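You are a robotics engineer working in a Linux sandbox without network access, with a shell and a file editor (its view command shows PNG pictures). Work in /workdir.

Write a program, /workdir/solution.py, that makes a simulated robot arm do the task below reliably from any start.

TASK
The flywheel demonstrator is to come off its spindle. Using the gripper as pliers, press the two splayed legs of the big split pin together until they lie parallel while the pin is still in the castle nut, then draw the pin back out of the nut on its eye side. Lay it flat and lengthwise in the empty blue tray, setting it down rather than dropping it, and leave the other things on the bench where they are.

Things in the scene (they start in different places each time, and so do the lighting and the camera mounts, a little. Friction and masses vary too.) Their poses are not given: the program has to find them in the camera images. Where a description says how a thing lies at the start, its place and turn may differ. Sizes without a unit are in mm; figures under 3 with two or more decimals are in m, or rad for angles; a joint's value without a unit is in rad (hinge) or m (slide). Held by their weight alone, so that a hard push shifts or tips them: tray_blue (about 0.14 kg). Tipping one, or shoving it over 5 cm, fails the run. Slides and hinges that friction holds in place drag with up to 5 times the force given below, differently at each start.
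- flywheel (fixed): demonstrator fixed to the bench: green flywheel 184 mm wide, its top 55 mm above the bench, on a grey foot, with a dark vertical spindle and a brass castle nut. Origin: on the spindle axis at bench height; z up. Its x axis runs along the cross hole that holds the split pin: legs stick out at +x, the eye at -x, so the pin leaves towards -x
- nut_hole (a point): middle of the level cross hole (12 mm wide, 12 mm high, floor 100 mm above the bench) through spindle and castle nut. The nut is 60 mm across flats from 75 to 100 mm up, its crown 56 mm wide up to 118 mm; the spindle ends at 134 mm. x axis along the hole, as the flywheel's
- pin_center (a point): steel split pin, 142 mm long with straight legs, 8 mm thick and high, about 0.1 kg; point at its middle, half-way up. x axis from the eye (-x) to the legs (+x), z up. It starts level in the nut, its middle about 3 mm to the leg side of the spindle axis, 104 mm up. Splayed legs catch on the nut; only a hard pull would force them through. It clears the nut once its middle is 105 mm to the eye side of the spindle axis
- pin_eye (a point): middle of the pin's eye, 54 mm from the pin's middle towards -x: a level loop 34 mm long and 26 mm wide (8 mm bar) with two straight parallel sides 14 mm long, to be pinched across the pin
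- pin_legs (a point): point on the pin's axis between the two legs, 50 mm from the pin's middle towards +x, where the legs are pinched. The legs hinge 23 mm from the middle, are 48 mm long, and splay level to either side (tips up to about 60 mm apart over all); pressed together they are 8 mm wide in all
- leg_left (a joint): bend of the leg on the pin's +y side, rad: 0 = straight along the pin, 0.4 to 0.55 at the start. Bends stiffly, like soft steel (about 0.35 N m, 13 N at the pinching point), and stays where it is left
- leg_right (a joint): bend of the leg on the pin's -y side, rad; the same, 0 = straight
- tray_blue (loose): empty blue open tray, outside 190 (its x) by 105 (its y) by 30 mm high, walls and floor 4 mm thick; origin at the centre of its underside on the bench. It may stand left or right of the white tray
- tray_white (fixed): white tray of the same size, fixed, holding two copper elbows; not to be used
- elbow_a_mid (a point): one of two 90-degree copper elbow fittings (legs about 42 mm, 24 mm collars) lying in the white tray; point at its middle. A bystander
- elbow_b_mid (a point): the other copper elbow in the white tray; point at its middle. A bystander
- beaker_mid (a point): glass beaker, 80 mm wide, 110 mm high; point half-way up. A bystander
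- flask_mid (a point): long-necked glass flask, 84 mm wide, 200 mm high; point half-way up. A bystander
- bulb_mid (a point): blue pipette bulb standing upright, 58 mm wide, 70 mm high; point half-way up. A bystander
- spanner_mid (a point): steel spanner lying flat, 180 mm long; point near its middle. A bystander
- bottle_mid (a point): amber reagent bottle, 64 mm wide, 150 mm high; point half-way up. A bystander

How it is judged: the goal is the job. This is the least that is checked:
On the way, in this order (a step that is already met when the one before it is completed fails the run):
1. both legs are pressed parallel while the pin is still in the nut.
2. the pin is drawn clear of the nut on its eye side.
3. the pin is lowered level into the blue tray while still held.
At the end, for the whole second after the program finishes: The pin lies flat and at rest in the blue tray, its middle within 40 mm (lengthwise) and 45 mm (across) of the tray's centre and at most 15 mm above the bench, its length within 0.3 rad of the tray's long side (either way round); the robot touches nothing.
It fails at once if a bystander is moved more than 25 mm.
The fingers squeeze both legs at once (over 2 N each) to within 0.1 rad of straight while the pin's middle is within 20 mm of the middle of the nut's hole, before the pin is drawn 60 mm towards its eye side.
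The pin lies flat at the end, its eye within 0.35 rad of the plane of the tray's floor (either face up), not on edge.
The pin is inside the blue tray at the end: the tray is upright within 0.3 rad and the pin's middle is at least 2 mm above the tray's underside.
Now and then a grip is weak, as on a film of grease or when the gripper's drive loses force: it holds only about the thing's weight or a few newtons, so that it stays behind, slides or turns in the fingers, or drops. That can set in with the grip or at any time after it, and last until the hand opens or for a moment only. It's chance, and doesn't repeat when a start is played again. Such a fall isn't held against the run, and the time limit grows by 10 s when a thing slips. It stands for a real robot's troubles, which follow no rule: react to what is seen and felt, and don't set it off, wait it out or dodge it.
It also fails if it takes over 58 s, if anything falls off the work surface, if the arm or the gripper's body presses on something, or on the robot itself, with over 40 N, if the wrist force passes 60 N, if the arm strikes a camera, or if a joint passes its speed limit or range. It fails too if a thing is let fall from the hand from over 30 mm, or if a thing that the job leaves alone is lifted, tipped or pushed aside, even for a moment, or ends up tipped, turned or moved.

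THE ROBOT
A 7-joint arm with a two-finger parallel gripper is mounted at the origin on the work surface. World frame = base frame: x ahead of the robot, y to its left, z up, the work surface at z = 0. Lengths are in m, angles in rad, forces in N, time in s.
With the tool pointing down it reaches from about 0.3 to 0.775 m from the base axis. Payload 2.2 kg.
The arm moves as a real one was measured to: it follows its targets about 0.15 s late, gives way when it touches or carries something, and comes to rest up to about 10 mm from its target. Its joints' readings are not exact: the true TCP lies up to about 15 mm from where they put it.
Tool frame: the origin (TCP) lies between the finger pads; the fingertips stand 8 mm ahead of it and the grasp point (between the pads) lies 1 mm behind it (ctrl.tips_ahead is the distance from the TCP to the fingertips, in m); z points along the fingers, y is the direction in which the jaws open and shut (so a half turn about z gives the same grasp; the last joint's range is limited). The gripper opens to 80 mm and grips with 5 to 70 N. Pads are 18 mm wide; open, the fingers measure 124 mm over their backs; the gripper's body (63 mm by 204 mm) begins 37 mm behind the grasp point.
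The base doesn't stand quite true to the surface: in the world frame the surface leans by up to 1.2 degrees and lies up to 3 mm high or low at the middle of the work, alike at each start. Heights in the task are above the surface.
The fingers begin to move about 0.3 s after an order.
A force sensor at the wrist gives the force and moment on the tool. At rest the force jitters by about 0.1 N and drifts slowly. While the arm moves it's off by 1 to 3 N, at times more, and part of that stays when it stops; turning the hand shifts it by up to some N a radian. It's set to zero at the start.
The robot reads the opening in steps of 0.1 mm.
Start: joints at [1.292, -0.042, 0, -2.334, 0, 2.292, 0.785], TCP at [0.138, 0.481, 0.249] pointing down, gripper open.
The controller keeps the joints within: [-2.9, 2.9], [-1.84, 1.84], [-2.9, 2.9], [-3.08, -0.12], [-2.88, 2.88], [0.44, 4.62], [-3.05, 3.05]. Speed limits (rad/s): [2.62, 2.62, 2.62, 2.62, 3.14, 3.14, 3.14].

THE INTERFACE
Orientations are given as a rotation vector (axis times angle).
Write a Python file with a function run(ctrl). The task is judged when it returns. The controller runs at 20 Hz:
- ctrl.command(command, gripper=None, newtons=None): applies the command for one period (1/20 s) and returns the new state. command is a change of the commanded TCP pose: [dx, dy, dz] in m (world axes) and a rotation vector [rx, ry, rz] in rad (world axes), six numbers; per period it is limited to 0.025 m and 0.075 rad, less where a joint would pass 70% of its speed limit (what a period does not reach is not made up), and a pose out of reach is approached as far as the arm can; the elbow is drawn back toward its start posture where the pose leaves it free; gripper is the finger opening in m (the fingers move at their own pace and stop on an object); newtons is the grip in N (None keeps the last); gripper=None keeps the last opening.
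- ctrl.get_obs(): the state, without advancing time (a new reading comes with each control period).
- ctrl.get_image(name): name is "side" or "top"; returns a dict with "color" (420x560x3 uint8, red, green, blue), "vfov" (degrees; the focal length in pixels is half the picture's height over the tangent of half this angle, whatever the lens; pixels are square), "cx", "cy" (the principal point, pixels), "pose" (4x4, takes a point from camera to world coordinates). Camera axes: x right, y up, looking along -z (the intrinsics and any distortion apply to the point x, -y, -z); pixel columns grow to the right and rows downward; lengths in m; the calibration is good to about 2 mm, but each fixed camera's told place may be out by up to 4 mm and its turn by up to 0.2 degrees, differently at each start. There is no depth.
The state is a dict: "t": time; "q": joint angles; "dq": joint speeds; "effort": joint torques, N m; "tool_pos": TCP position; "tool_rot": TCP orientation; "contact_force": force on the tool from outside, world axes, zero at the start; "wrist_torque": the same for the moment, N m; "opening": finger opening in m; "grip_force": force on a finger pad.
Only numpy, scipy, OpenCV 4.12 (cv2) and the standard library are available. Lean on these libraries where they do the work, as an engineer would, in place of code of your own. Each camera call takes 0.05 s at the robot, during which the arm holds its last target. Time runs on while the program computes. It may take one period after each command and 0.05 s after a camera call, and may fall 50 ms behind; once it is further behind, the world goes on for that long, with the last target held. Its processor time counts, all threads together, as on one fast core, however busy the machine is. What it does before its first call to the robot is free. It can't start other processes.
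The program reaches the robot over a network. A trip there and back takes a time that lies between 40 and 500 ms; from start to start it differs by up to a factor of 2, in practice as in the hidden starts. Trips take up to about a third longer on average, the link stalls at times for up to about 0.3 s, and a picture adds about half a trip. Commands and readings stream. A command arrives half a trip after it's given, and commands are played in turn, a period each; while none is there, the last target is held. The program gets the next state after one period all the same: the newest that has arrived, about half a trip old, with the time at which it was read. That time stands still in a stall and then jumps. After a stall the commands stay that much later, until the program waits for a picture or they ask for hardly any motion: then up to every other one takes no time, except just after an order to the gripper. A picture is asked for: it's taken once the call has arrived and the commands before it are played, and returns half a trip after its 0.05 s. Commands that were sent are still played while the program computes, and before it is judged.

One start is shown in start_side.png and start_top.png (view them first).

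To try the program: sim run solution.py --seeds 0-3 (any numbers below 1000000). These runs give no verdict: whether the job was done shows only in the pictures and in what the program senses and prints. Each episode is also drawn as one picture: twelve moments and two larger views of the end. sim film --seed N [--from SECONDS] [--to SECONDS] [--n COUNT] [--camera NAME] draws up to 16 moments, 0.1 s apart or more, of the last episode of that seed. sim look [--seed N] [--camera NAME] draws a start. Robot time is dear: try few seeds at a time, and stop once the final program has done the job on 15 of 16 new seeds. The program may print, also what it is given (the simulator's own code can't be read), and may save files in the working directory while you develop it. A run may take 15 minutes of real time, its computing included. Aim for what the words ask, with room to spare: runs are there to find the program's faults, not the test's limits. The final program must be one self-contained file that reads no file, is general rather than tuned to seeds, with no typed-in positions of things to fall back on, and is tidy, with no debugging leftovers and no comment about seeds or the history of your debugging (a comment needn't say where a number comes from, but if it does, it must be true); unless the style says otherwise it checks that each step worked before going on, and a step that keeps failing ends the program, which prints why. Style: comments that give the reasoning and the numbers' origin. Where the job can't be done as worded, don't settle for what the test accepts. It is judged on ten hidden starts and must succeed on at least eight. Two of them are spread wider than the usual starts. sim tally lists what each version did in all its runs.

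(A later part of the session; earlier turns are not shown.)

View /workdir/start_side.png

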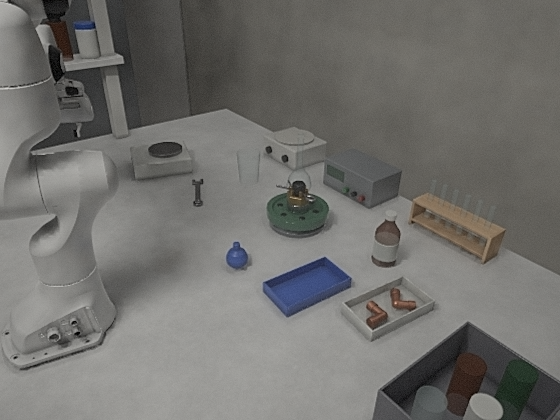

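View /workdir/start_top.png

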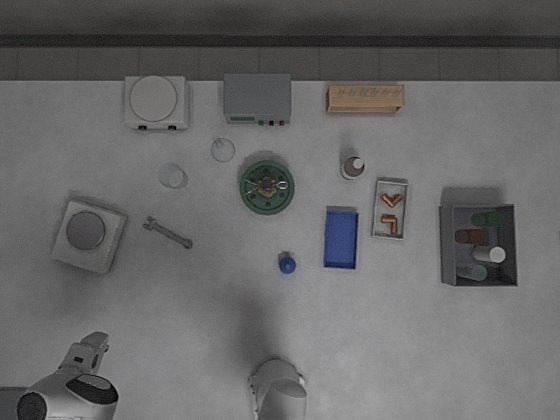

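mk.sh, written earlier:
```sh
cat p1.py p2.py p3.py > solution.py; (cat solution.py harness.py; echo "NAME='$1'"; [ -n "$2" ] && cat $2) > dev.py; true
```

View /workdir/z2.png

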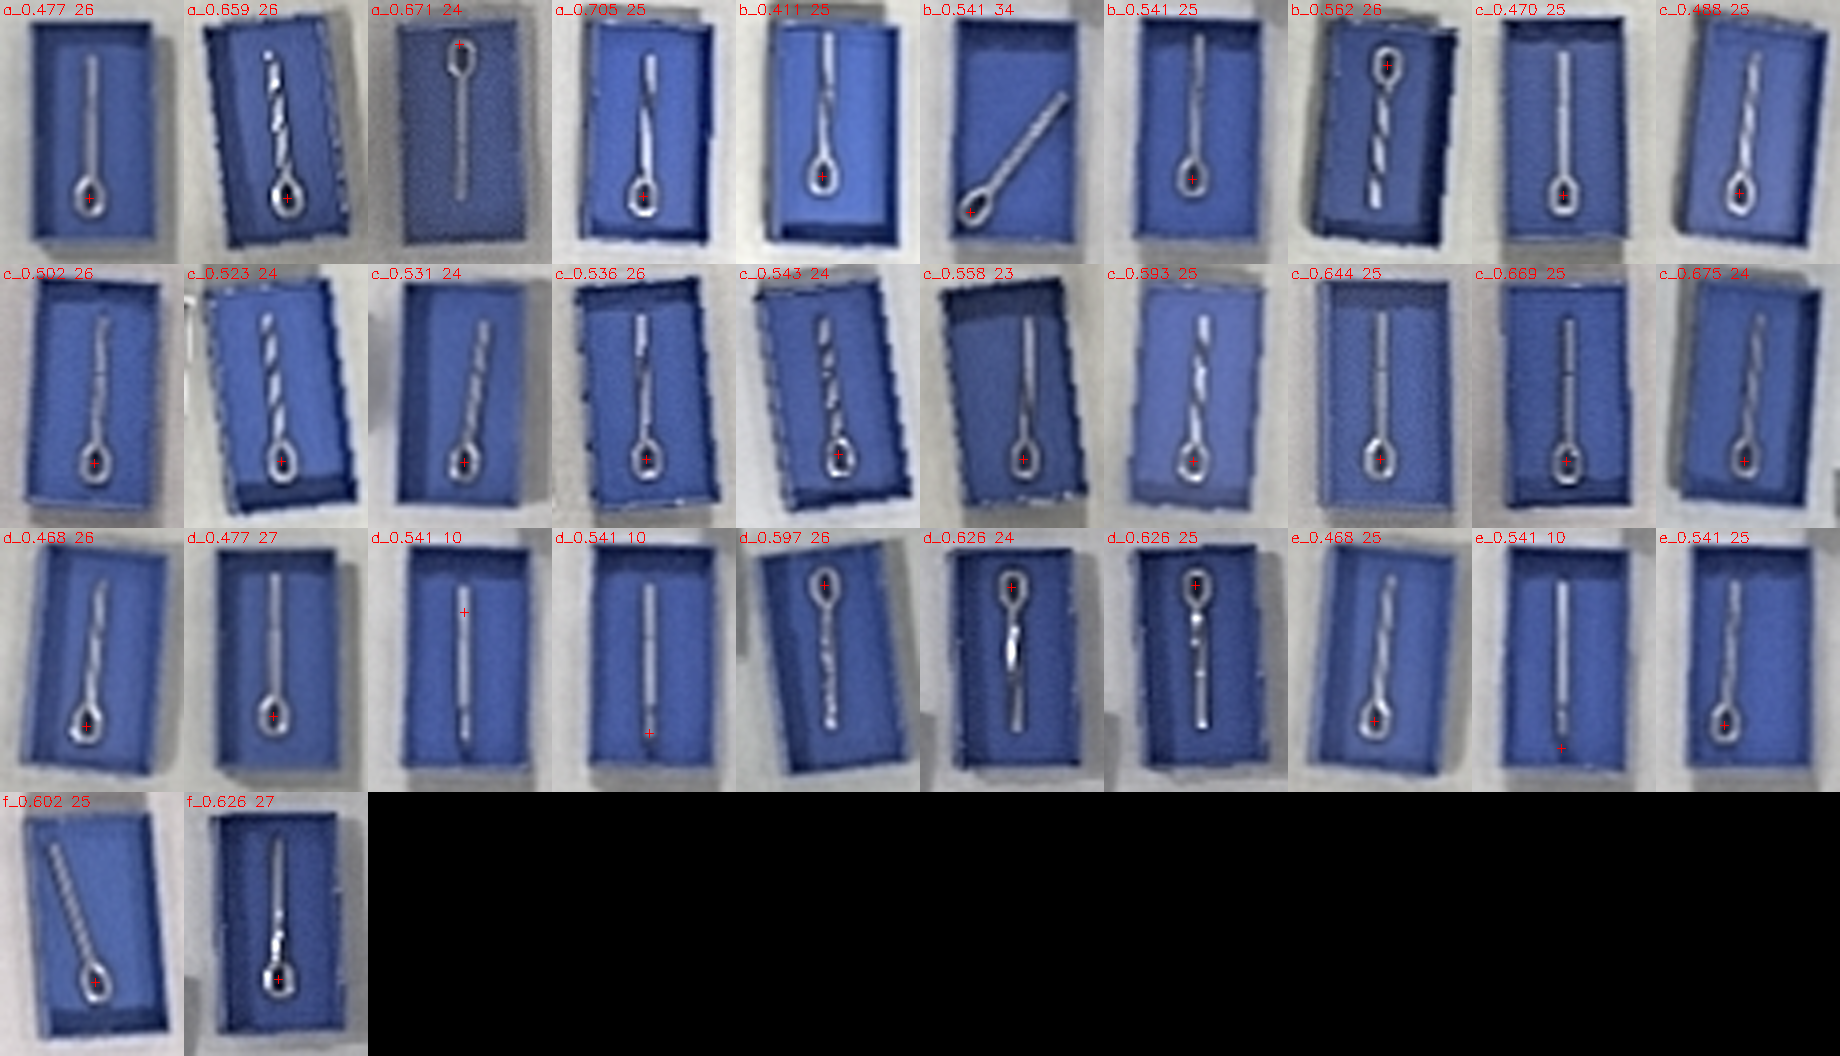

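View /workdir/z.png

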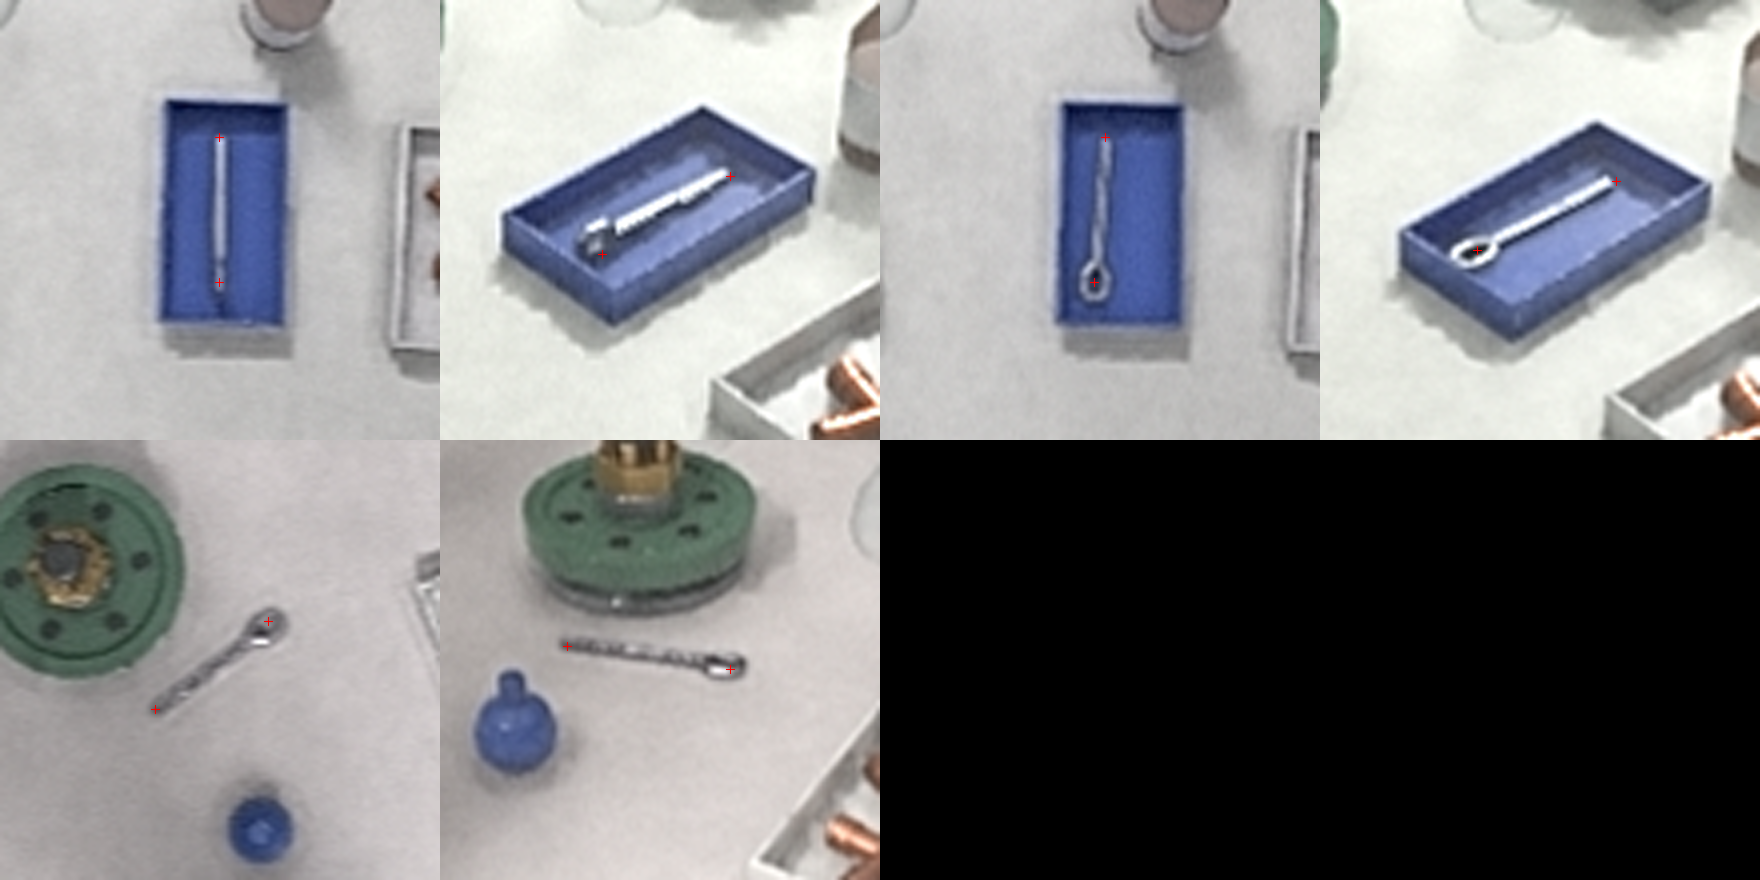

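```bash
cd /workdir; cat mk.sh f2.py; cat solution.py | head -520
```

```bash
cd /workdir; cat p3.py; ls log | tail -40
```

```text
cat p1.py p2.py p3.py > solution.py; (cat solution.py harness.py; echo "NAME='$1'"; [ -n "$2" ] && cat $2) > dev.py; true

_K={0.622:'drop',0.597:'flip',0.541:'edge',0.476:'nut',0.469:'pivot',0.602:'drop'}
def MODE(x):return _K[min(_K,key=lambda k:abs(k-x))]
_wr=wrist_reaches;_init=Job.__init__;_pull=Job.pull;_drawing=Layout.drawing;_ld=Job.lay_down
def _i(s,c):
    global wrist_reaches
    _init(s,c);s.mode=s.layout.mode=MODE(s.layout.spindle[0]);s.np=0;print(s.mode)
    if s.mode=='flip':wrist_reaches=lambda p,y:y>2 and _wr(p,y)
def _p(s,goal):
    s.np+=1
    if s.mode=='nut' and s.np==2:
        s.arm.move(s.arm.target-.012*s.axis);s.arm.wait(.3);s.arm.open(.05);s.arm.move(goal-.02*s.axis);s.arm.grip(70)
    _pull(s,goal)
    if s.mode=='edge' and s.np==1:
        s.arm.move(s.arm.target,hand_rotation(s.layout.yaw,-.5));s.arm.move(s.arm.target,hand_rotation(s.layout.yaw,-1.0));s.arm.wait(.5);s.arm.open(.05);s.arm.move(s.arm.target,hand_rotation(s.layout.yaw,-.5));s.arm.move(s.arm.target,hand_rotation(s.layout.yaw));s.arm.travel(s.arm.target,hand_rotation(s.layout.yaw))
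def _d(s,m):
    if s.mode=='pivot':return .05,[(EYE,0,-.115)]
    return _drawing(s,m)
def _l(s,h):
    if s.mode=='pivot' and s.np<5:
        s.np=5;s.arm.fingers(.0258,5);s.arm.wait(3.5);s.arm.fingers(0,70);s.arm.wait(.4);print('pivoted',s.arm.opening)
    _ld(s,h)
Job.__init__=_i;Job.pull=_p;Layout.drawing=_d;Job.lay_down=_l
_rise=Job.rise
def _r(s,each=None):
    if s.mode=='drop' and s.np<5:
        s.np=5;s.arm.wait(.3);s.arm.fingers(.012);s.arm.wait(.3);s.arm.fingers(0)
    _rise(s,each)
Job.rise=_r
"""Close the legs of a split pin, draw it from its castle nut and lay it in the blue tray.

The top camera gives the layout. Camera and arm can disagree by 20 mm, more than the job allows,
so the hand then feels for the spindle and works from there. Every grip is checked, and a pin that
has slipped is looked for and taken again.

Lengths are in m, angles in rad, forces in N. Sizes come from the task description unless marked
as measured. The hand is always yawed so that its x axis points from the pin's eye to its legs.
"""
import functools
import itertools
from dataclasses import dataclass

import cv2
import numpy as np
from scipy import ndimage, optimize, spatial
from scipy.spatial.transform import Rotation

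UP = np.array([0.0, 0.0, 1.0])
PERIOD = 0.05

# Flywheel and nut, heights above the bench.
WHEEL_RADIUS, WHEEL_TOP = 0.092, 0.055
SPINDLE_RADIUS, SPINDLE_TOP = 0.019, 0.134   # radius measured by gripping the spindle
NUT_HALF_WIDTH = 0.030
PIN_HEIGHT = 0.104

# Pin, along its axis from its middle.
PIN_START = 0.003       # the middle starts this far to the leg side of the spindle
PIN_SQUEEZED = -0.001   # closing the legs was seen to move it about 4 mm to the eye side
PIN_CLEAR = -0.105      # here it is out of the nut
EYE, HINGE, TIP = -0.054, 0.023, 0.071
BALANCE = -0.011        # centre of mass of 72 mm of bar in the eye and 108 mm of shank and legs
EYE_WIDTH, PIN_WIDTH = 0.026, 0.008

TRAY_LENGTH, TRAY_WIDTH, TRAY_HEIGHT, TRAY_FLOOR = 0.190, 0.105, 0.030, 0.004

# Hand, from the TCP.
TIPS_AHEAD, PAD_HALF_WIDTH = 0.008, 0.009
BODY_HALF_SIZE = np.array([0.0315, 0.102, 0.05])
BODY_CENTRE = np.array([0.0, 0.0, -0.038 - BODY_HALF_SIZE[2]])

TRAVEL_HEIGHT = 0.230   # fingertips and pin pass over the tallest thing, the 200 mm flask
NEAREST = 0.29          # the hand does not reach down to anything nearer to the base
LOOKOUT = np.array([0.22, 0.26, 0.28])  # here the arm hides the work from neither camera
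ROOM = 0.015            # gap wanted between the hand's body and anything else
FULL_GRIP, SOFT_GRIP = 70.0, 8.0
EMPTY = 0.002           # an opening below this holds nothing
ATTEMPTS = 4
TIME_LIMIT, SLIP_ALLOWANCE = 58.0, 10.0


class Failure(Exception):
    """A step cannot be completed; the message says why."""


class Slip(Exception):
    """The pin is not in the fingers as it should be, and has to be looked for."""


# ---------------------------------------------------------------------------------- geometry

def heading(yaw):
    return np.array([np.cos(yaw), np.sin(yaw), 0.0])


def at_height(point, z):
    return np.array([point[0], point[1], z])


def hand_rotation(yaw, roll=0.0):
    """Fingers down and jaws across `yaw`, then rolled about the `yaw` direction."""
    return Rotation.from_euler("xz", [np.pi + roll, yaw])


def placed(points, origin, yaw):
    """World positions of the level outline `points` (n x 2) put at `origin`, turned by `yaw`."""
    return origin + points[:, :1] * heading(yaw) + points[:, 1:] * heading(yaw + np.pi / 2)


def circle(radius, count, phase=0.0):
    angles = phase + np.arange(count) * 2 * np.pi / count
    return radius * np.c_[np.cos(angles), np.sin(angles)]


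def eye_outline(radius):
    """The eye as two half circles 8 mm apart; radius 9 mm is the middle of its bar."""
    points = circle(radius, 16, np.pi / 16)
    points[:, 0] += EYE + 0.004 * np.sign(points[:, 0])
    return points


def maximise(score, start, steps):
    """Local maximum of `score`; `steps` sets the scale of each unknown."""
    start, steps = np.asarray(start, float), np.asarray(steps, float)
    simplex = np.vstack([np.zeros(len(start)), np.eye(len(start))])
    fit = optimize.minimize(lambda x: -score(start + x * steps), simplex[0], method="Nelder-Mead",
                            options={"initial_simplex": simplex, "xatol": 0.05, "fatol": np.inf})
    return start + fit.x * steps, -fit.fun


# ------------------------------------------------------------------------------------ vision

class View:
    """The mean of some pictures from one camera, with that camera's projection."""

    def __init__(self, shots):
        shot = shots[0]
        self.rgb = np.mean([s["color"] for s in shots], axis=0, dtype=np.float32)
        focal = self.rgb.shape[0] / 2 / np.tan(np.radians(shot["vfov"]) / 2)
        intrinsics = np.array([[focal, 0, shot["cx"]], [0, focal, shot["cy"]], [0, 0, 1]])
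        self.matrix = intrinsics @ np.diag([1, -1, -1]) @ np.linalg.inv(shot["pose"])[:3]
        self.place = shot["pose"][:3, 3]

    def project(self, points):
        pixels = points @ self.matrix[:, :3].T + self.matrix[:, 3]
        return pixels[..., :2] / pixels[..., 2:]

    def slide(self, point, z):
        """The point at height `z` that this camera sees in the same pixel as `point`."""
        return point + (point - self.place) * (z - point[2]) / (point[2] - self.place[2])

    def sample(self, image, points):
        pixels = self.project(points)
        return ndimage.map_coordinates(image, [pixels[..., 1], pixels[..., 0]], order=1,
                                       mode="nearest")


class Plan:
    """A picture redrawn to scale on the level plane at height `z`, over the arm's reach."""

    CELL = 0.003    # about one pixel of the top camera
    CORNER, SIZE = (0.20, -0.58), (230, 350)

    def __init__(self, view, image, z):
        self.z = z
        to_world = np.array([[self.CELL, 0, self.CORNER[0]], [0, self.CELL, self.CORNER[1]],
                             [0, 0, z], [0, 0, 1]])
        self.image = cv2.warpPerspective(image, view.matrix @ to_world, self.SIZE,
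                                         flags=cv2.INTER_LINEAR | cv2.WARP_INVERSE_MAP)

    def point(self, cell):
        return np.append(np.add(self.CORNER, np.multiply(cell, self.CELL)), self.z)

    def shifted(self, offset):
        """For every cell, the picture at `offset` from that cell."""
        return cv2.warpAffine(self.image, np.c_[np.eye(2), -offset / self.CELL], self.SIZE,
                              borderMode=cv2.BORDER_REPLICATE)

    def mean_over(self, outline):
        """For every cell, the picture's mean over `outline` (n x 2) centred on that cell."""
        cells = np.rint(outline / self.CELL).astype(int)
        half = np.abs(cells).max()
        kernel = np.zeros((2 * half + 1, 2 * half + 1), np.float32)
        np.add.at(kernel, (cells[:, 1] + half, cells[:, 0] + half), 1 / len(cells))
        return cv2.filter2D(self.image, -1, kernel)

    def mean_over_band(self, inner, outer):
        radii = np.arange(inner, outer, self.CELL)
        return self.mean_over(np.vstack([circle(radius, 120) for radius in radii]))

    def peak(self, scores):
        _, best, _, cell = cv2.minMaxLoc(scores)
        return self.point(cell), best


def find_wheel(top):
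    """Rough place of the spindle, at pin height: the middle of a green disc of the right size."""
    red, green, blue = cv2.split(cv2.blur(top.rgb, (3, 3)))
    greenness = np.clip((green - np.maximum(red, 0.9 * blue)) / (green + 10), 0, 0.15) / 0.15
    plan = Plan(top, greenness, WHEEL_TOP - 0.005)
    centre, score = plan.peak(plan.mean_over_band(0.070, WHEEL_RADIUS)
                              - plan.mean_over_band(WHEEL_RADIUS + 0.003, 0.110))
    if score < 0.3:
        raise Failure("the flywheel is not in the top picture")
    return at_height(centre, PIN_HEIGHT)


def find_splayed_pin(top, wheel):
    """Middle and yaw of the pin in the nut, by fitting its eye and legs to the picture."""
    # Steel is bright in both red and blue; the green wheel and the brass nut are not.
    steel = np.log(np.minimum(top.rgb[..., 0], top.rgb[..., 2]) + 20)
    eye = np.vstack([eye_outline(0.009), eye_outline(0.002), eye_outline(0.016)])
    eye_weights = np.repeat([1, -0.5, -0.5], 16) / 16
    along, across = (grid.ravel() for grid in
                     np.meshgrid(np.linspace(0.014, 0.044, 8), [0, 0.005, -0.005]))
    leg_weights = np.repeat([1, -0.5, -0.5], 8) / 16
    # The wheel's six dark holes (measured in the pictures) stand at fixed angles to the pin and
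    # steady the yaw when a leg catches no light.
    holes = np.vstack([circle(0.060, 6, np.pi / 6 + turn) for turn in (0, 0.2, -0.2)])
    hole_weights = np.repeat([-1, 0.5, 0.5], 6) / 6
    weights = np.concatenate([eye_weights, leg_weights, leg_weights, hole_weights])

    def score(x, y, yaw, left=0.48, right=0.48):
        """Fit of the model; x and y may be arrays of places to try."""
        legs = [placed(np.c_[along, across], np.array([HINGE, 0.002, 0]), splay)[:, :2] * [1, side]
                for splay, side in ((left, 1), (right, -1))]
        pin = placed(np.vstack([eye, *legs]), (PIN_HEIGHT + 0.002) * UP, yaw)
        web = placed(holes - [PIN_START, 0], (WHEEL_TOP - 0.008) * UP, yaw)
        middles = np.stack([x, y, 0 * x], axis=-1)
        return top.sample(steel, middles[..., None, :] + np.vstack([pin, web])) @ weights

    # The thin legs make many local maxima, so the whole range is searched before refining.
    shifts = np.linspace(-0.0075, 0.0075, 7)
    xs, ys = (grid.ravel() for grid in np.meshgrid(wheel[0] + shifts, wheel[1] + shifts))
    yaws = np.arange(-np.pi / 2, 3 * np.pi / 2, 0.04)
    scores = np.array([score(xs, ys, yaw) for yaw in yaws])
    turn, place = np.unravel_index(scores.argmax(), scores.shape)
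    (x, y, yaw, _, _), fit = maximise(lambda unknowns: score(*unknowns),
                                      [xs[place], ys[place], yaws[turn], 0.48, 0.48],
                                      [0.001, 0.001, 0.02, 0.04, 0.04])
    if fit < 0.3:
        raise Failure("no split pin is seen in the nut")
    return np.array([x, y, PIN_HEIGHT]), yaw


def blueness(view):
    """About 0.5 on the tray and the bulb, about 0 on steel and on the bench, in light or shade."""
    red, _, blue = cv2.split(view.rgb)
    return (blue - red) / (blue + 10)


def find_blue_things(top):
    """Centre and yaw of the blue tray, and the place of the blue bulb (None if unseen)."""
    plan = Plan(top, blueness(top), TRAY_HEIGHT / 2)
    contours, _ = cv2.findContours((plan.image > 0.22).astype(np.uint8), cv2.RETR_EXTERNAL,
                                   cv2.CHAIN_APPROX_NONE)
    tray = bulb = None
    for contour in contours:
        centre, size, degrees = cv2.minAreaRect(contour)
        short, long = np.sort(size) * plan.CELL
        if abs(long - TRAY_LENGTH) < 0.025 and abs(short - TRAY_WIDTH) < 0.025:
            yaw = np.radians(degrees + (90 if size[1] > size[0] else 0))
            tray = at_height(plan.point(centre), 0), (yaw + np.pi / 2) % np.pi - np.pi / 2
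        elif 0.04 < short and long < 0.08:
            bulb = plan.point(centre)
    if tray is None:
        raise Failure("the blue tray is not in the top picture")
    return *tray, bulb


def find_bottle(top):
    """The bottle shows from above as a dull brown shoulder with a lighter cap on it."""
    balanced = cv2.blur(top.rgb, (3, 3)) / np.median(top.rgb[::4, ::4], axis=(0, 1))
    redness = 1 - balanced[..., 2] / (balanced[..., 0] + 0.01)
    # Copper, brass and wood are more vivid than the amber glass and count against a place.
    brown = Plan(top, np.select([redness > 0.28, redness > 0.06], [-1, 1]).astype(np.float32), 0.10)
    shoulder = brown.mean_over_band(0.009, 0.030) - np.abs(brown.mean_over_band(0.039, 0.050))
    light = Plan(top, np.log(balanced[..., 1] + 0.1), 0.15)
    cap = light.mean_over_band(0.003, 0.012) - light.mean_over_band(0.018, 0.024)
    centre, score = brown.peak(np.minimum(shoulder, 3 * cap))
    return centre if score > 0.3 else None


def find_flask(top):
    """The flask shows only as a thin circle some 10 % darker than what lies either side of it."""
    plan = Plan(top, np.log(cv2.GaussianBlur(top.rgb[..., 0], (0, 0), 0.6) + 10), 0.042)
    votes = []
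    for direction in circle(1.0, 32):
        inside, rim, outside = (plan.shifted(radius * direction) for radius in (0.030, 0.039, 0.046))
        dip = np.minimum(inside, outside) - rim
        votes.append(np.clip(dip / 0.05, -0.5, 1) * (outside - rim < 0.35))
    centre, score = plan.peak(np.mean(votes, axis=0))
    return centre if score > 0.33 else None


@dataclass
class Sighting:
    """Where the pin was seen: its middle and the unit vector from its eye to its legs."""
    middle: np.ndarray
    axis: np.ndarray
    in_nut: bool = False

    @property
    def yaw(self):
        return np.arctan2(self.axis[1], self.axis[0])


class PinFinder:
    """Finds the closed pin wherever it lies, as a pin-shaped change from the first pictures."""

    # Each part is points on the steel (weights above 0) against points beside it (below 0).
    SHANK = (np.array([(x, y) for y in (0, 0.011, -0.011) for x in np.linspace(-0.030, 0.066, 25)]
                      + [(x, 0) for x in (-0.083, -0.078, 0.078, 0.083)]),
             np.repeat([3, -1.5, -1.5, -2], [25, 25, 25, 4]))
    # The eye's sides count most, since its ends look like any other part of the bar.
    LOOP = (np.vstack([eye_outline(0.009), eye_outline(0.021)]),
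            np.concatenate([0.4 + 3.2 * circle(1.0, 16, np.pi / 16)[:, 1] ** 2, np.full(16, -2)]))

    def __init__(self, top, side, middle, yaw):
        self.middle, self.yaw = middle, yaw
        # The pin is painted out of the first top picture, so that it shows at its old place too.
        mask = np.zeros(top.rgb.shape[:2], np.uint8)
        for outline in (eye_outline(0.009), [[EYE, 0], [-0.028, 0]],
                        [[0.066, 0.025], [0.026, 0], [0.066, -0.025]]):
            pixels = np.rint(top.project(placed(np.array(outline), middle, yaw))).astype(np.int32)
            cv2.polylines(mask, [pixels], False, 255, 3)
        self.top = cv2.inpaint(top.rgb.astype(np.uint8), mask, 2, cv2.INPAINT_TELEA)
        self.side = side.rgb

    @staticmethod
    def change(before, now):
        """0 to 1: thin marks that are new. Broad changes are the arm and its shadows."""
        def thin(image):
            levels = np.clip(128 + 80 * np.log(image), 0, 255).astype(np.uint8)
            red, green, blue = cv2.split(cv2.absdiff(levels, cv2.medianBlur(levels, 19)))
            return cv2.max(red, cv2.max(green, blue)) / np.float32(80)

        before, now = before + np.float32(30), now + np.float32(30)    # keeps dark noise small
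        # What was a thin mark before (the spanner, a tray's rim) has only caught other light.
        new = np.minimum(thin(now / before), 2 * thin(now / 100) - thin(before / 100))
        # Scaled by the strongest change nearby, so that a bright pin looks no wider than a dull one.
        strongest = cv2.dilate(cv2.blur(new, (2, 2)), np.ones((5, 5)))
        return np.clip((new - 0.03) / np.maximum(0.14, 0.7 * strongest), 0, 1)

    def fit(self, view, change, middles, axes, hidden_within=0.0):
        """How well shank and eye match at each pose; `hidden_within` of the spindle doesn't count."""
        across = np.cross(UP, axes) / np.linalg.norm(axes[..., :2], axis=-1, keepdims=True)
        scores = []
        for outline, weights in (self.SHANK, self.LOOP):
            points = (middles[..., None, :] + outline[:, :1] * axes[..., None, :]
                      + outline[:, 1:] * across[..., None, :])
            seen = np.abs((points - self.middle) @ heading(self.yaw) + PIN_START) >= hidden_within
            scores.append((view.sample(change, points) * seen) @ weights / seen.sum(axis=-1))
        return np.array(scores)

    def find(self, top, side, last):
        """The pin's pose, or None if nothing like it is seen. It was last held at `last`."""
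        change = self.change(self.top, top.rgb)

        def both_parts(*poses):
            return np.sqrt(np.prod(np.maximum(self.fit(top, change, *poses), 1e-3), axis=0))

        shifts = np.array(list(itertools.product(np.arange(-0.094, 0.008, 0.002), (-0.003, 0, 0.003))))
        places = placed(shifts, self.middle, self.yaw)
        fits = both_parts(places, heading(self.yaw), NUT_HALF_WIDTH)
        nut_place, nut_fit = places[fits.argmax()], fits.max()

        # Anywhere else: spots the size of the eye first, then a shank in every direction from each.
        plan = Plan(top, change, 0.01)
        spots = plan.mean_over_band(0.006, 0.014) - plan.mean_over_band(0.021, 0.027)
        spots[:, :int((NEAREST - plan.CORNER[0]) / plan.CELL)] = -1     # there stands the arm itself
        rows, columns = np.nonzero(spots == ndimage.maximum_filter(spots, 3))
        eyes = np.array([plan.point((columns[i], rows[i])) for i in np.argsort(spots[rows, columns])[-30:]])
        axes = placed(circle(1.0, 120), np.zeros(3), 0)
        places = eyes[:, None] - EYE * axes
        fits = both_parts(places, axes) - 0.5 * np.linalg.norm((places - last)[..., :2], axis=-1)
        spot, turn = np.unravel_index(fits.argmax(), fits.shape)
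        # That settles the line it lies on; its place along the line and its sense are tried anew.
        line = places[spot, turn] + np.outer(np.arange(-0.04, 0.04, 0.002), axes[turn])
        yaw = np.arctan2(axes[turn, 1], axes[turn, 0])
        (x, y, yaw), free_fit = max(
            (maximise(lambda pose: both_parts(at_height(pose, plan.z), heading(pose[2])),
                      [*line[both_parts(line, heading(sense)).argmax(), :2], sense], [0.002, 0.002, 0.04])
             for sense in (yaw, yaw + np.pi)), key=lambda result: result[1])
        place = np.array([x, y, plan.z])

        if max(nut_fit, free_fit) < 0.25:
            return None
        same_place = np.linalg.norm(top.slide(place, PIN_HEIGHT) - nut_place) < 0.015
        if nut_fit > free_fit or (same_place and nut_fit > 0.25):
            return Sighting(nut_place, heading(self.yaw), in_nut=True)
        return self.raised(top, side, place, yaw)

    def raised(self, top, side, middle, yaw):
        """The pin may lie on or lean against something: the side camera gives its ends' heights."""
        heights = np.array(list(itertools.product(np.arange(-0.002, 0.085, 0.004), repeat=2)))
        eyes = top.slide(middle + EYE * heading(yaw), heights[:, :1])
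        level = (top.slide(middle + TIP * heading(yaw), heights[:, 1:]) - eyes) * [1, 1, 0]
        rise = (heights[:, 1:] - heights[:, :1]) / (TIP - EYE)
        axes = level / np.linalg.norm(level, axis=1, keepdims=True) * np.sqrt(1 - rise ** 2) + rise * UP
        middles = eyes - EYE * axes
        shank, loop = self.fit(side, self.change(self.side, side.rgb), middles, axes)
        # Lying flat and low is likeliest, and is what remains if the side view is blocked.
        best = np.argmax(shank + loop / 2 - 0.5 * np.abs(axes[:, 2]) - 2 * np.abs(middles[:, 2] - 0.006))
        return Sighting(middles[best], axes[best])


def width_in_tray(top, pin):
    """The pin's widest end against the blue floor: 26 mm if it lies flat, about 10 on its edge."""
    blue, middle = blueness(top), top.slide(pin.middle, TRAY_FLOOR + PIN_WIDTH / 2)
    across = np.linspace(-0.020, 0.020, 41)
    widths = [0.0]
    for along in np.outer([-1, 1], [0.046, 0.052, 0.058]).ravel():
        profile = top.sample(blue, placed(np.c_[np.full(41, along), across], middle, pin.yaw))
        if np.ptp(profile) > 0.12:      # otherwise there is only floor here
            widths.append(np.ptp(across[profile <= (profile.min() + profile.max()) / 2]))
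    return max(widths)


# ---------------------------------------------------------------------------------- planning

def column_points(centre, *steps):
    """Surface points of an upright round thing made of `steps` of (radius, top height)."""
    return np.vstack([placed(circle(radius, max(12, int(500 * radius))), at_height(centre, z), 0)
                      for radius, height in steps for z in np.arange(height, 0.03, -0.01)])


def clearance(obstacles, point, turn):
    """Gap between the hand's body and the nearest obstacle point; below 0 if they overlap."""
    outside = np.abs(turn.inv().apply(obstacles - point) - BODY_CENTRE) - BODY_HALF_SIZE
    return np.min(np.linalg.norm(np.maximum(outside, 0), axis=1) + np.minimum(outside.max(axis=1), 0))


def first_with_room(options, room):
    """From (gap, choice) pairs in order of preference: the first with `room`, or else the roomiest."""
    tried = []
    for option in options:
        if option[0] >= room:
            return option
        tried.append(option)
    return max(tried, key=lambda option: option[0])


def wrist_reaches(point, yaw):
    """The last joint stands at 0.785 + bearing - yaw (as in the start pose) and ends at 3.05."""
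    return abs(0.785 + np.arctan2(point[1], point[0]) - yaw) < 2.9


class Layout:
    """What stands where, in the top camera's frame, and how the 204 mm hand gets round it."""

    def __init__(self, top):
        self.pin, self.yaw = find_splayed_pin(top, find_wheel(top))
        self.spindle = self.pin - PIN_START * heading(self.yaw)
        self.tray, self.tray_yaw, bulb = find_blue_things(top)
        # Necks and shoulders are measured in the pictures. The beaker, 110 mm high, stays under
        # the hand's body at the nut, and the trays and the spanner stay under it everywhere.
        things = [(find_flask(top), (0.042, 0.085), (0.013, 0.200)),
                  (find_bottle(top), (0.032, 0.115), (0.016, 0.150)),
                  (bulb, (0.029, 0.050), (0.012, 0.070)),
                  (self.spindle, (WHEEL_RADIUS, WHEEL_TOP))]
        self.obstacles = np.vstack([column_points(*thing) for thing in things if thing[0] is not None])

    def in_tray_frame(self, point):
        return Rotation.from_euler("z", -self.tray_yaw).apply(point - self.tray)

    def encloses(self, pin):
        """True if the pin lies on the tray's floor, with both ends inside the walls."""
        ends = self.in_tray_frame(pin.middle + np.outer([-TIP, TIP], pin.axis))
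        overhang = np.max(np.abs(ends[:, :2]) - [TRAY_LENGTH / 2, TRAY_WIDTH / 2])
        # The camera may be a few mm out; a pin with an end on a wall would slope by 0.2.
        return overhang < (0.008 if abs(pin.axis[2]) < 0.12 else -0.004)

    def placing(self, hold, twist=0.0):
        """(gap, (hand point, yaw)) for laying down the pin.

        It is held `hold` from its middle, with the hand turned by `twist` from its line.
        """
        # The tray leaves the pin 20 mm at each end and the fingers 23 mm (by the eye, 14 mm) at
        # each side; 10 mm of that are kept for errors. The pin's yaw may use half its tolerance.
        sideways = 0.004 if abs(hold) > 0.04 else 0.012

        shares = (0, 0.5, -0.5, 1, -1)
        choices = sorted(itertools.product(shares, shares, shares, (0, np.pi)),
                         key=lambda choice: np.abs(choice).sum())

        def options():
            for along, aside, skew, flip in choices:
                offset = np.array([[0.008 * along + hold * np.cos(flip), sideways * aside]])
                point = placed(offset, self.tray, self.tray_yaw)[0]
                yaw = self.tray_yaw + flip + twist + 0.15 * skew
                if wrist_reaches(point, yaw):
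                    lowest = point + (TRAY_FLOOR + TIPS_AHEAD) * UP
                    yield clearance(self.obstacles, lowest, hand_rotation(yaw)), (point, yaw)

        # The tray is far from the spindle that was felt, so the hand is less sure of its place.
        return first_with_room(options(), ROOM + 0.007)

    def drawing(self, middle):
        """(gap, strokes) to draw the pin from `middle`; a stroke is (hold, roll, middle at its end).

        Held at its balance point the pin cannot swing down if the grip weakens, so that is the
        first choice: a short pull on the eye bares the shank. If the flask stands beside the
        way, one pull on the eye with the hand rolled towards the robot passes it. If it stands
        in the way, two equal strokes keep the hand nearest to the nut.
        """
        axis, out = heading(self.yaw), PIN_CLEAR - 0.010
        inwards = np.sign(np.cross(UP, axis) @ self.spindle)
        if middle < -0.030:     # the shank is bare already, and the pin sags away from the nut
            hold = max(BALANCE, -0.055 - middle)
            plans = [[(hold, inwards * roll, out)] for roll in (0, 0.4, 0.55, 0.7)]
        else:
            plans = [[(EYE, 0, -0.035), (BALANCE, 0, out)],
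                     *([(EYE, inwards * roll, out)] for roll in (0, 0.4, 0.55, 0.7)),
                     [(EYE, 0, -0.052), (0.008, 0, out + 0.004)]]

        gap_at_tray = functools.cache(lambda hold: self.placing(hold)[0])

        def gap(strokes):
            hold, roll, _ = strokes[-1]
            furthest = min(stroke[0] + stroke[2] for stroke in strokes)
            way = [clearance(self.obstacles, self.spindle + along * axis, hand_rotation(self.yaw, roll))
                   for along in np.linspace(EYE, furthest, 5)]
            return min(*way, gap_at_tray(hold))

        return first_with_room(((gap(strokes), strokes) for strokes in plans), ROOM)

    def picking(self, pin):
        """(gap, (hold, skew)) for taking up a pin that has fallen.

        A pin that slides off the flywheel comes to lie along its rim, where a square grip would
        bring the hand's body down on the wheel. It is then gripped near one end and askew; the
        closing jaws swing it round, so it needs room for that too.
        """
        def options():
            for skew in (0, 0.25, -0.25, 0.4, -0.4, 0.55, -0.55):
                for hold in (BALANCE, -0.025, 0.010, EYE, 0.050):
                    point = pin.middle + hold * pin.axis
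                    gap = clearance(self.obstacles, at_height(point, max(point[2], TIPS_AHEAD)),
                                    hand_rotation(pin.yaw + skew))
                    if skew:
                        swung = point + np.outer(np.linspace(-TIP, TIP, 9) - hold, heading(pin.yaw + skew))
                        gap = min(gap, spatial.distance.cdist(swung[:, :2], self.obstacles[:, :2]).min())
                    yield gap, (hold, skew)

        return first_with_room(options(), ROOM * 2 / 3)


# ------------------------------------------------------------------------------------ motion
```

```text


# ----------------------------------------------------------------------------------- the job

class Job:
    def __init__(self, ctrl):
        self.arm = Arm(ctrl)
        self.arm.fingers(0.0, 20)   # closed, the fingers are the probe for the spindle
        top, side = self.arm.view("top", 2), self.arm.view("side", 2)
        self.layout = Layout(top)
        self.finder = PinFinder(top, side, self.layout.pin, self.layout.yaw)
        self.axis = heading(self.layout.yaw)
        self.offset = np.zeros(3)   # from the camera's frame to the arm's, found by touch

    def at_nut(self, along, height):
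        """Arm coordinates of a point over the pin's line, `along` it from the spindle."""
        return at_height(self.layout.spindle, height) + along * self.axis + self.offset

    def shift_offset(self, direction, expected):
        """The hand is known by touch to be at `expected`, as far as `direction` goes."""
        self.offset = self.offset + direction * ((self.arm.position - expected) @ direction)

    def rise(self, each=None):
        """Straight up to where the hand may travel."""
        gap = clearance(self.layout.obstacles, self.arm.position - self.offset, self.arm.rotation)
        self.arm.hoist(TRAVEL_HEIGHT + self.offset[2], gap, each)

    def feel_spindle(self):
        """Touch the spindle's top, then its side, then grip it: one coordinate from each."""
        arm = self.arm
        arm.travel(self.at_nut(0, TRAVEL_HEIGHT), hand_rotation(self.layout.yaw))
        on_top = SPINDLE_TOP + TIPS_AHEAD
        arm.move(self.at_nut(0, on_top + 0.022))
        arm.wait(0.3)
        if not arm.touch(-UP, 0.040):
            raise Failure("the spindle is not felt where it was seen")
        self.shift_offset(UP, self.at_nut(0, on_top))

        # At this height the fingertips are half-way between the nut's crown and the spindle's top.
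        beside, over = on_top - 0.008, on_top + 0.010
        against = SPINDLE_RADIUS + PAD_HALF_WIDTH
        for along, height in ((0, over), (against + 0.022, over), (against + 0.022, beside)):
            arm.move(self.at_nut(along, height))
        arm.wait(0.2)
        if not arm.touch(-self.axis, 0.042):
            raise Failure("the side of the spindle is not felt")
        self.shift_offset(self.axis, self.at_nut(against, beside))

        arm.fingers(0.08)
        arm.trim = np.zeros(3)
        arm.move(self.at_nut(against + 0.006, beside))
        for _ in range(ATTEMPTS):
            arm.open(0.08)
            arm.move(self.at_nut(0, beside))
            arm.settle(0.003)
            # The arm is soft (about 0.7 N/mm), so the closing fingers pull it onto the spindle.
            width = arm.grip(25)
            self.shift_offset(np.cross(UP, self.axis), self.at_nut(0, beside))
            if abs(width - 2 * SPINDLE_RADIUS) < 0.003:
                return
            print(f"spindle gripped at {width * 1000:.1f} mm, gripping again")
        raise Failure("the fingers do not close on the spindle")

    def close_legs(self):
        arm = self.arm
        arm.fingers(0.08)
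        arm.trim = np.zeros(3)
        arm.move(at_height(self.at_nut(0, 0), arm.position[2]))
        arm.await_opening(0.06)
        # The pads cover the legs' tips, where they have most leverage.
        along = PIN_START + TIP - PAD_HALF_WIDTH - 0.002
        arm.move(self.at_nut(along, SPINDLE_TOP))
        arm.move(self.at_nut(along, PIN_HEIGHT))
        arm.settle(0.002)
        for _ in range(ATTEMPTS):
            # 2 mm under the pin's width: the pads give a little, and more would cross the tips.
            width = arm.grip(FULL_GRIP, PIN_WIDTH - 0.002)
            print(f"legs pressed to {width * 1000:.1f} mm with {arm.state['grip_force']:.0f} N")
            if width < PIN_WIDTH:
                return
            arm.open(min(width + 0.02, 0.08))
        raise Failure("the legs cannot be pressed together")

    def take(self, narrowest, widest):
        """Grip the pin, and make sure of it by width and force."""
        arm = self.arm
        for _ in range(ATTEMPTS):
            width = arm.grip(FULL_GRIP)
            if not narrowest < width < widest:
                arm.open(width + 0.02)
                raise Slip(f"the fingers closed to {width * 1000:.1f} mm and have not got the pin")
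            if arm.state["grip_force"] > FULL_GRIP / 2:
                return
            print(f"grip of only {arm.state['grip_force']:.0f} N, gripping again")
            arm.open(width + 0.015)
        raise Failure("the gripper has no force")

    def check_held(self):
        if self.arm.opening < EMPTY:
            raise Slip("the pin has left the fingers")

    def draw(self, middle):
        """Draw the pin, now `middle` from the spindle, out of the nut; returns where it is held."""
        arm, upright = self.arm, hand_rotation(self.layout.yaw)
        gap, strokes = self.layout.drawing(middle)
        print(f"drawing with {gap * 1000:.0f} mm to spare:", np.round(strokes, 3).tolist())
        if gap < -0.005:
            raise Failure("there is no room for the hand to draw the pin and lay it down")
        # The TCP goes 2 mm above the pin's axis, so the fingertips end just below the pin.
        height, over = PIN_HEIGHT + 0.002, SPINDLE_TOP + TIPS_AHEAD + 0.010
        arm.fingers(0.05)
        if arm.position[2] < over + self.offset[2]:
            arm.await_opening(0.02)
            arm.trim = np.zeros(3)
            arm.move(at_height(arm.target, over + self.offset[2]))
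        else:
            arm.travel(self.at_nut(middle + strokes[0][0], TRAVEL_HEIGHT), upright)
        arm.move(self.at_nut(middle + strokes[0][0], over))

        for number, (hold, roll, end) in enumerate(strokes):
            if number:
                arm.open(EYE_WIDTH + 0.018)     # wide enough to pass along the eye
            arm.move(self.at_nut(middle + hold, height))
            arm.settle()
            width = EYE_WIDTH if hold == EYE else PIN_WIDTH
            self.take(width - 0.006, width + 0.004)
            grasp = self.at_nut(middle + hold, height) + (arm.position - arm.target) @ self.axis * self.axis
            if roll:
                arm.move(arm.target, hand_rotation(self.layout.yaw, roll))
            arm.trim = np.zeros(3)
            # 1 mm up takes the pin's weight off the floor of the hole, which has 4 mm of play.
            self.pull(grasp + (end - middle) * self.axis + 0.001 * UP)
            middle = end

        # A pin that has slid in the fingers may still reach into the nut, and then holds the hand down.
        for _ in range(ATTEMPTS):
            low = arm.target
            if not arm.touch(UP, 0.018, speed=0.05, newtons=5.0, each=self.check_held):
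                break
            arm.move(low)
            self.pull(low - 0.012 * self.axis)
        else:
            raise Failure("the pin does not come clear of the nut")
        self.rise(self.check_held)
        if roll:
            arm.move(arm.target, upright, each=self.check_held)
        return hold

    def pull(self, goal):
        """Pull along the pin's line. Closed legs slide with a few N; more means they have caught."""
        arm, rest = self.arm, self.arm.force

        def caught():
            self.check_held()
            return (arm.force - rest) @ self.axis > 20

        if not arm.move(goal, speed=0.09, each=caught):
            raise Failure("the pin is stuck in the nut")
        arm.wait(0.3)
        for _ in range(20):
            if (arm.position - goal) @ self.axis < 0.002:
                break
            arm.correct()
            arm.step()
        self.check_held()

    def pick_up(self, pin):
        """Take up a fallen pin; returns where along the hand's x axis it is held, and its twist."""
        arm, layout = self.arm, self.layout
        gap, (hold, skew) = layout.picking(pin)
        if gap < 0:
            raise Failure("the fallen pin lies too close to other things to be picked up")
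        point = pin.middle + hold * pin.axis
        # Of the two hand yaws that give this grip, the one nearer the middle of the wrist's range.
        yaw = (pin.yaw + skew + np.pi / 4) % np.pi - np.pi / 4
        opening = (EYE_WIDTH if hold == EYE else PIN_WIDTH) + 0.022 + 0.025 * abs(skew)
        if layout.encloses(pin):
            inside = layout.in_tray_frame(point)
            # The fingers, 14 mm thick at the tip, have to pass inside the tray's side walls.
            limit = TRAY_WIDTH / 2 - 0.004 - 0.014 - opening / 2
            shift = np.clip(np.clip(inside[1], -limit, limit) - inside[1], -0.007, 0.007)
            point = point + shift * heading(layout.tray_yaw + np.pi / 2)
        point = point + self.offset
        arm.fingers(opening)
        arm.travel(at_height(point, TRAVEL_HEIGHT + self.offset[2]), hand_rotation(yaw))
        arm.hoist(point[2] + 0.045, gap)
        arm.settle(0.003)
        # Heights from the cameras are good to about 6 mm, so a low pin is felt for by its support.
        depth = 0.030 if pin.middle[2] < 0.018 or layout.encloses(pin) else 0.0
        if arm.touch(-UP, arm.position[2] - point[2] + depth, speed=0.035, newtons=3.0):
            arm.move(arm.position + 0.003 * UP)
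        else:
            arm.move(at_height(arm.target, arm.position[2]))
        self.take(EMPTY, EYE_WIDTH + 0.004)
        arm.move(arm.target + 0.03 * UP, speed=0.05, each=self.check_held)
        self.rise(self.check_held)
        # Friction can keep the eye from swinging square. It then reads wider than its usual
        # 25 mm, by about 11 mm a radian.
        twist = np.sign(skew) * np.clip((arm.opening - 0.025) / 0.011, 0, abs(skew))
        return (hold if heading(yaw) @ pin.axis > 0 else -hold), twist

    def lay_down(self, hold, twist=0.0):
        """Carry the pin over the tray, lower it until the floor is felt, and let go."""
        arm = self.arm
        gap, (point, yaw) = self.layout.placing(hold, twist)
        point = point + self.offset
        arm.travel(point + TRAVEL_HEIGHT * UP, hand_rotation(yaw), each=self.check_held)
        # The feeling starts high enough for a pin that has turned upright in the fingers.
        arm.hoist(point[2] + TIP + abs(hold) + 0.020, gap, self.check_held)
        arm.wait(0.25)
        rest, down = arm.force, point[2] + TRAY_FLOOR + TIPS_AHEAD

        def descend(speed, newtons):
            if not arm.touch(-UP, arm.position[2] - down + 0.02, speed, newtons, rest, self.check_held):
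                raise Failure("the floor of the tray is not felt")

        descend(0.045, 3.5)
        # Held softly, a tilted pin turns level as the hand comes the rest of the way down.
        arm.fingers(0.0, SOFT_GRIP)
        arm.wait(0.3)
        for stroke in (0.03, -0.03, None):
            descend(0.025, 7.0)
            if arm.position[2] < down + 0.015:
                break
            if stroke is None:
                raise Failure("the pin cannot be lowered into the tray")
            # Too steep to slide on its end: lean it over along the tray first.
            print("the pin stands on its end, leaning it over")
            arm.move(arm.target + stroke * heading(yaw), speed=0.04)
        arm.move(at_height(arm.target, arm.position[2] + 0.001))
        arm.open(arm.opening + 0.012)
        arm.move(arm.target + TRAY_HEIGHT * UP, speed=0.06)

    def tip_over(self, pin):
        """Push a pin that stands on the edge of its eye over, with the closed fingertips."""
        arm, layout = self.arm, self.layout
        # From the side with more room; 24 mm is half of fingers and bar, and 6 mm to spare.
        push = heading(layout.tray_yaw + np.pi / 2) * np.copysign(1, layout.in_tray_frame(pin.middle)[1])
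        # From above it looks like a plain bar, so either end may be the eye and both are swept.
        first, second = at_height(pin.middle, 0) + np.outer([EYE, -EYE], heading(pin.yaw))
        way = [first - 0.024 * push, first + 0.004 * push, second - 0.024 * push, second + 0.004 * push]
        turn = hand_rotation(layout.tray_yaw)
        gap = min(clearance(layout.obstacles, point + 0.012 * UP, turn) for point in [*way, pin.middle])
        if gap < 0:
            raise Failure("the pin stands on its edge, and there is no room to tip it over")
        arm.fingers(0.0)
        arm.travel(way[0] + self.offset + TRAVEL_HEIGHT * UP, turn)
        arm.hoist(self.offset[2] + 0.050, gap)
        arm.wait(0.3)
        if not arm.touch(-UP, 0.060, speed=0.04):
            raise Failure("the floor of the tray is not felt")
        # The fingertips then pass over a pin that lies flat, 8 mm high.
        arm.move(arm.position + 0.015 * UP)
        arm.settle(0.003)
        height = arm.target[2]
        for point in (way[1], way[0], way[2], way[3]):
            arm.move(at_height(point + self.offset, height), speed=0.12)
            arm.wait(0.2)

    def look(self):
        """Withdraw the hand; returns the pin's pose and the top picture."""
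        arm = self.arm
        last = arm.position - self.offset
        self.rise()
        arm.move(LOOKOUT, hand_rotation(0.3))
        for _ in range(2):
            arm.wait(0.15)
            top = arm.view("top", 2)
            pin = self.finder.find(top, arm.view("side"), last)
            if pin is not None:
                self.layout.tray, self.layout.tray_yaw, _ = find_blue_things(top)
                return pin, top
        raise Failure("the pin is nowhere to be seen")

    def do(self):
        self.feel_spindle()
        self.close_legs()
        pin = Sighting(self.layout.spindle + PIN_SQUEEZED * self.axis, self.axis, in_nut=True)
        in_place, time_limit = False, TIME_LIMIT
        for _ in range(ATTEMPTS):
            try:
                if in_place:
                    self.tip_over(pin)
                elif pin.in_nut:
                    self.lay_down(self.draw((pin.middle - self.layout.spindle) @ self.axis))
                else:
                    self.lay_down(*self.pick_up(pin))
                set_down = True
            except Slip as slip:
                print(slip)
                set_down, time_limit = False, TIME_LIMIT + SLIP_ALLOWANCE
            pin, top = self.look()
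            # A pin that has fallen into the tray is taken up again: it is to be set down.
            in_place = (set_down and self.layout.encloses(pin)
                        and abs(np.sin(pin.yaw - self.layout.tray_yaw)) < 0.27)
            now = self.arm.state["t"]
            if in_place and width_in_tray(top, pin) > 0.019:
                print(f"done after {now:.1f} s: the pin lies flat in the blue tray")
                return
            state = "on its edge" if in_place else "in the nut" if pin.in_nut else "loose"
            print(f"{now:.1f} s: the pin is {state} at {pin.middle.round(3)}")
            if in_place and now + 14 > time_limit:     # tipping it over takes about that long
                raise Failure("there is no time left to tip the pin over")
        raise Failure(f"the pin does not lie in the tray after {ATTEMPTS} attempts")


def run(ctrl):
    try:
        Job(ctrl).do()
    except Failure as failure:
        print("stopped:", failure)
a_0.477_0.158.pkl
a_0.659_0.122.pkl
a_0.671_0.149.pkl
a_0.705_0.072.pkl
b_0.411_0.186.pkl
b_0.541_0.112.pkl
b_0.562_0.218.pkl
b_0.602_0.183.pkl
c_0.470_0.121.pkl
c_0.488_0.222.pkl
c_0.502_0.068.pkl
c_0.523_0.073.pkl
c_0.531_0.131.pkl
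c_0.536_0.211.pkl
c_0.543_0.106.pkl
c_0.558_0.035.pkl
c_0.593_0.108.pkl
c_0.644_0.166.pkl
c_0.669_0.015.pkl
c_0.675_0.013.pkl
d_0.468_0.040.pkl
d_0.477_0.158.pkl
d_0.541_0.112.pkl
d_0.597_0.083.pkl
d_0.626_0.052.pkl
e1_1.14.pkl
e1_2.00.pkl
e2_0.477_0.158.pkl
e2_0.626_0.052.pkl
e_0.468_0.040.pkl
e_0.541_0.112.pkl
e_0.602_0.183.pkl
e_0.626_0.052.pkl
f_0.602_0.183.pkl
f_0.626_0.052.pkl
g_0.540_0.112.pkl
g_0.602_0.183.pkl
```

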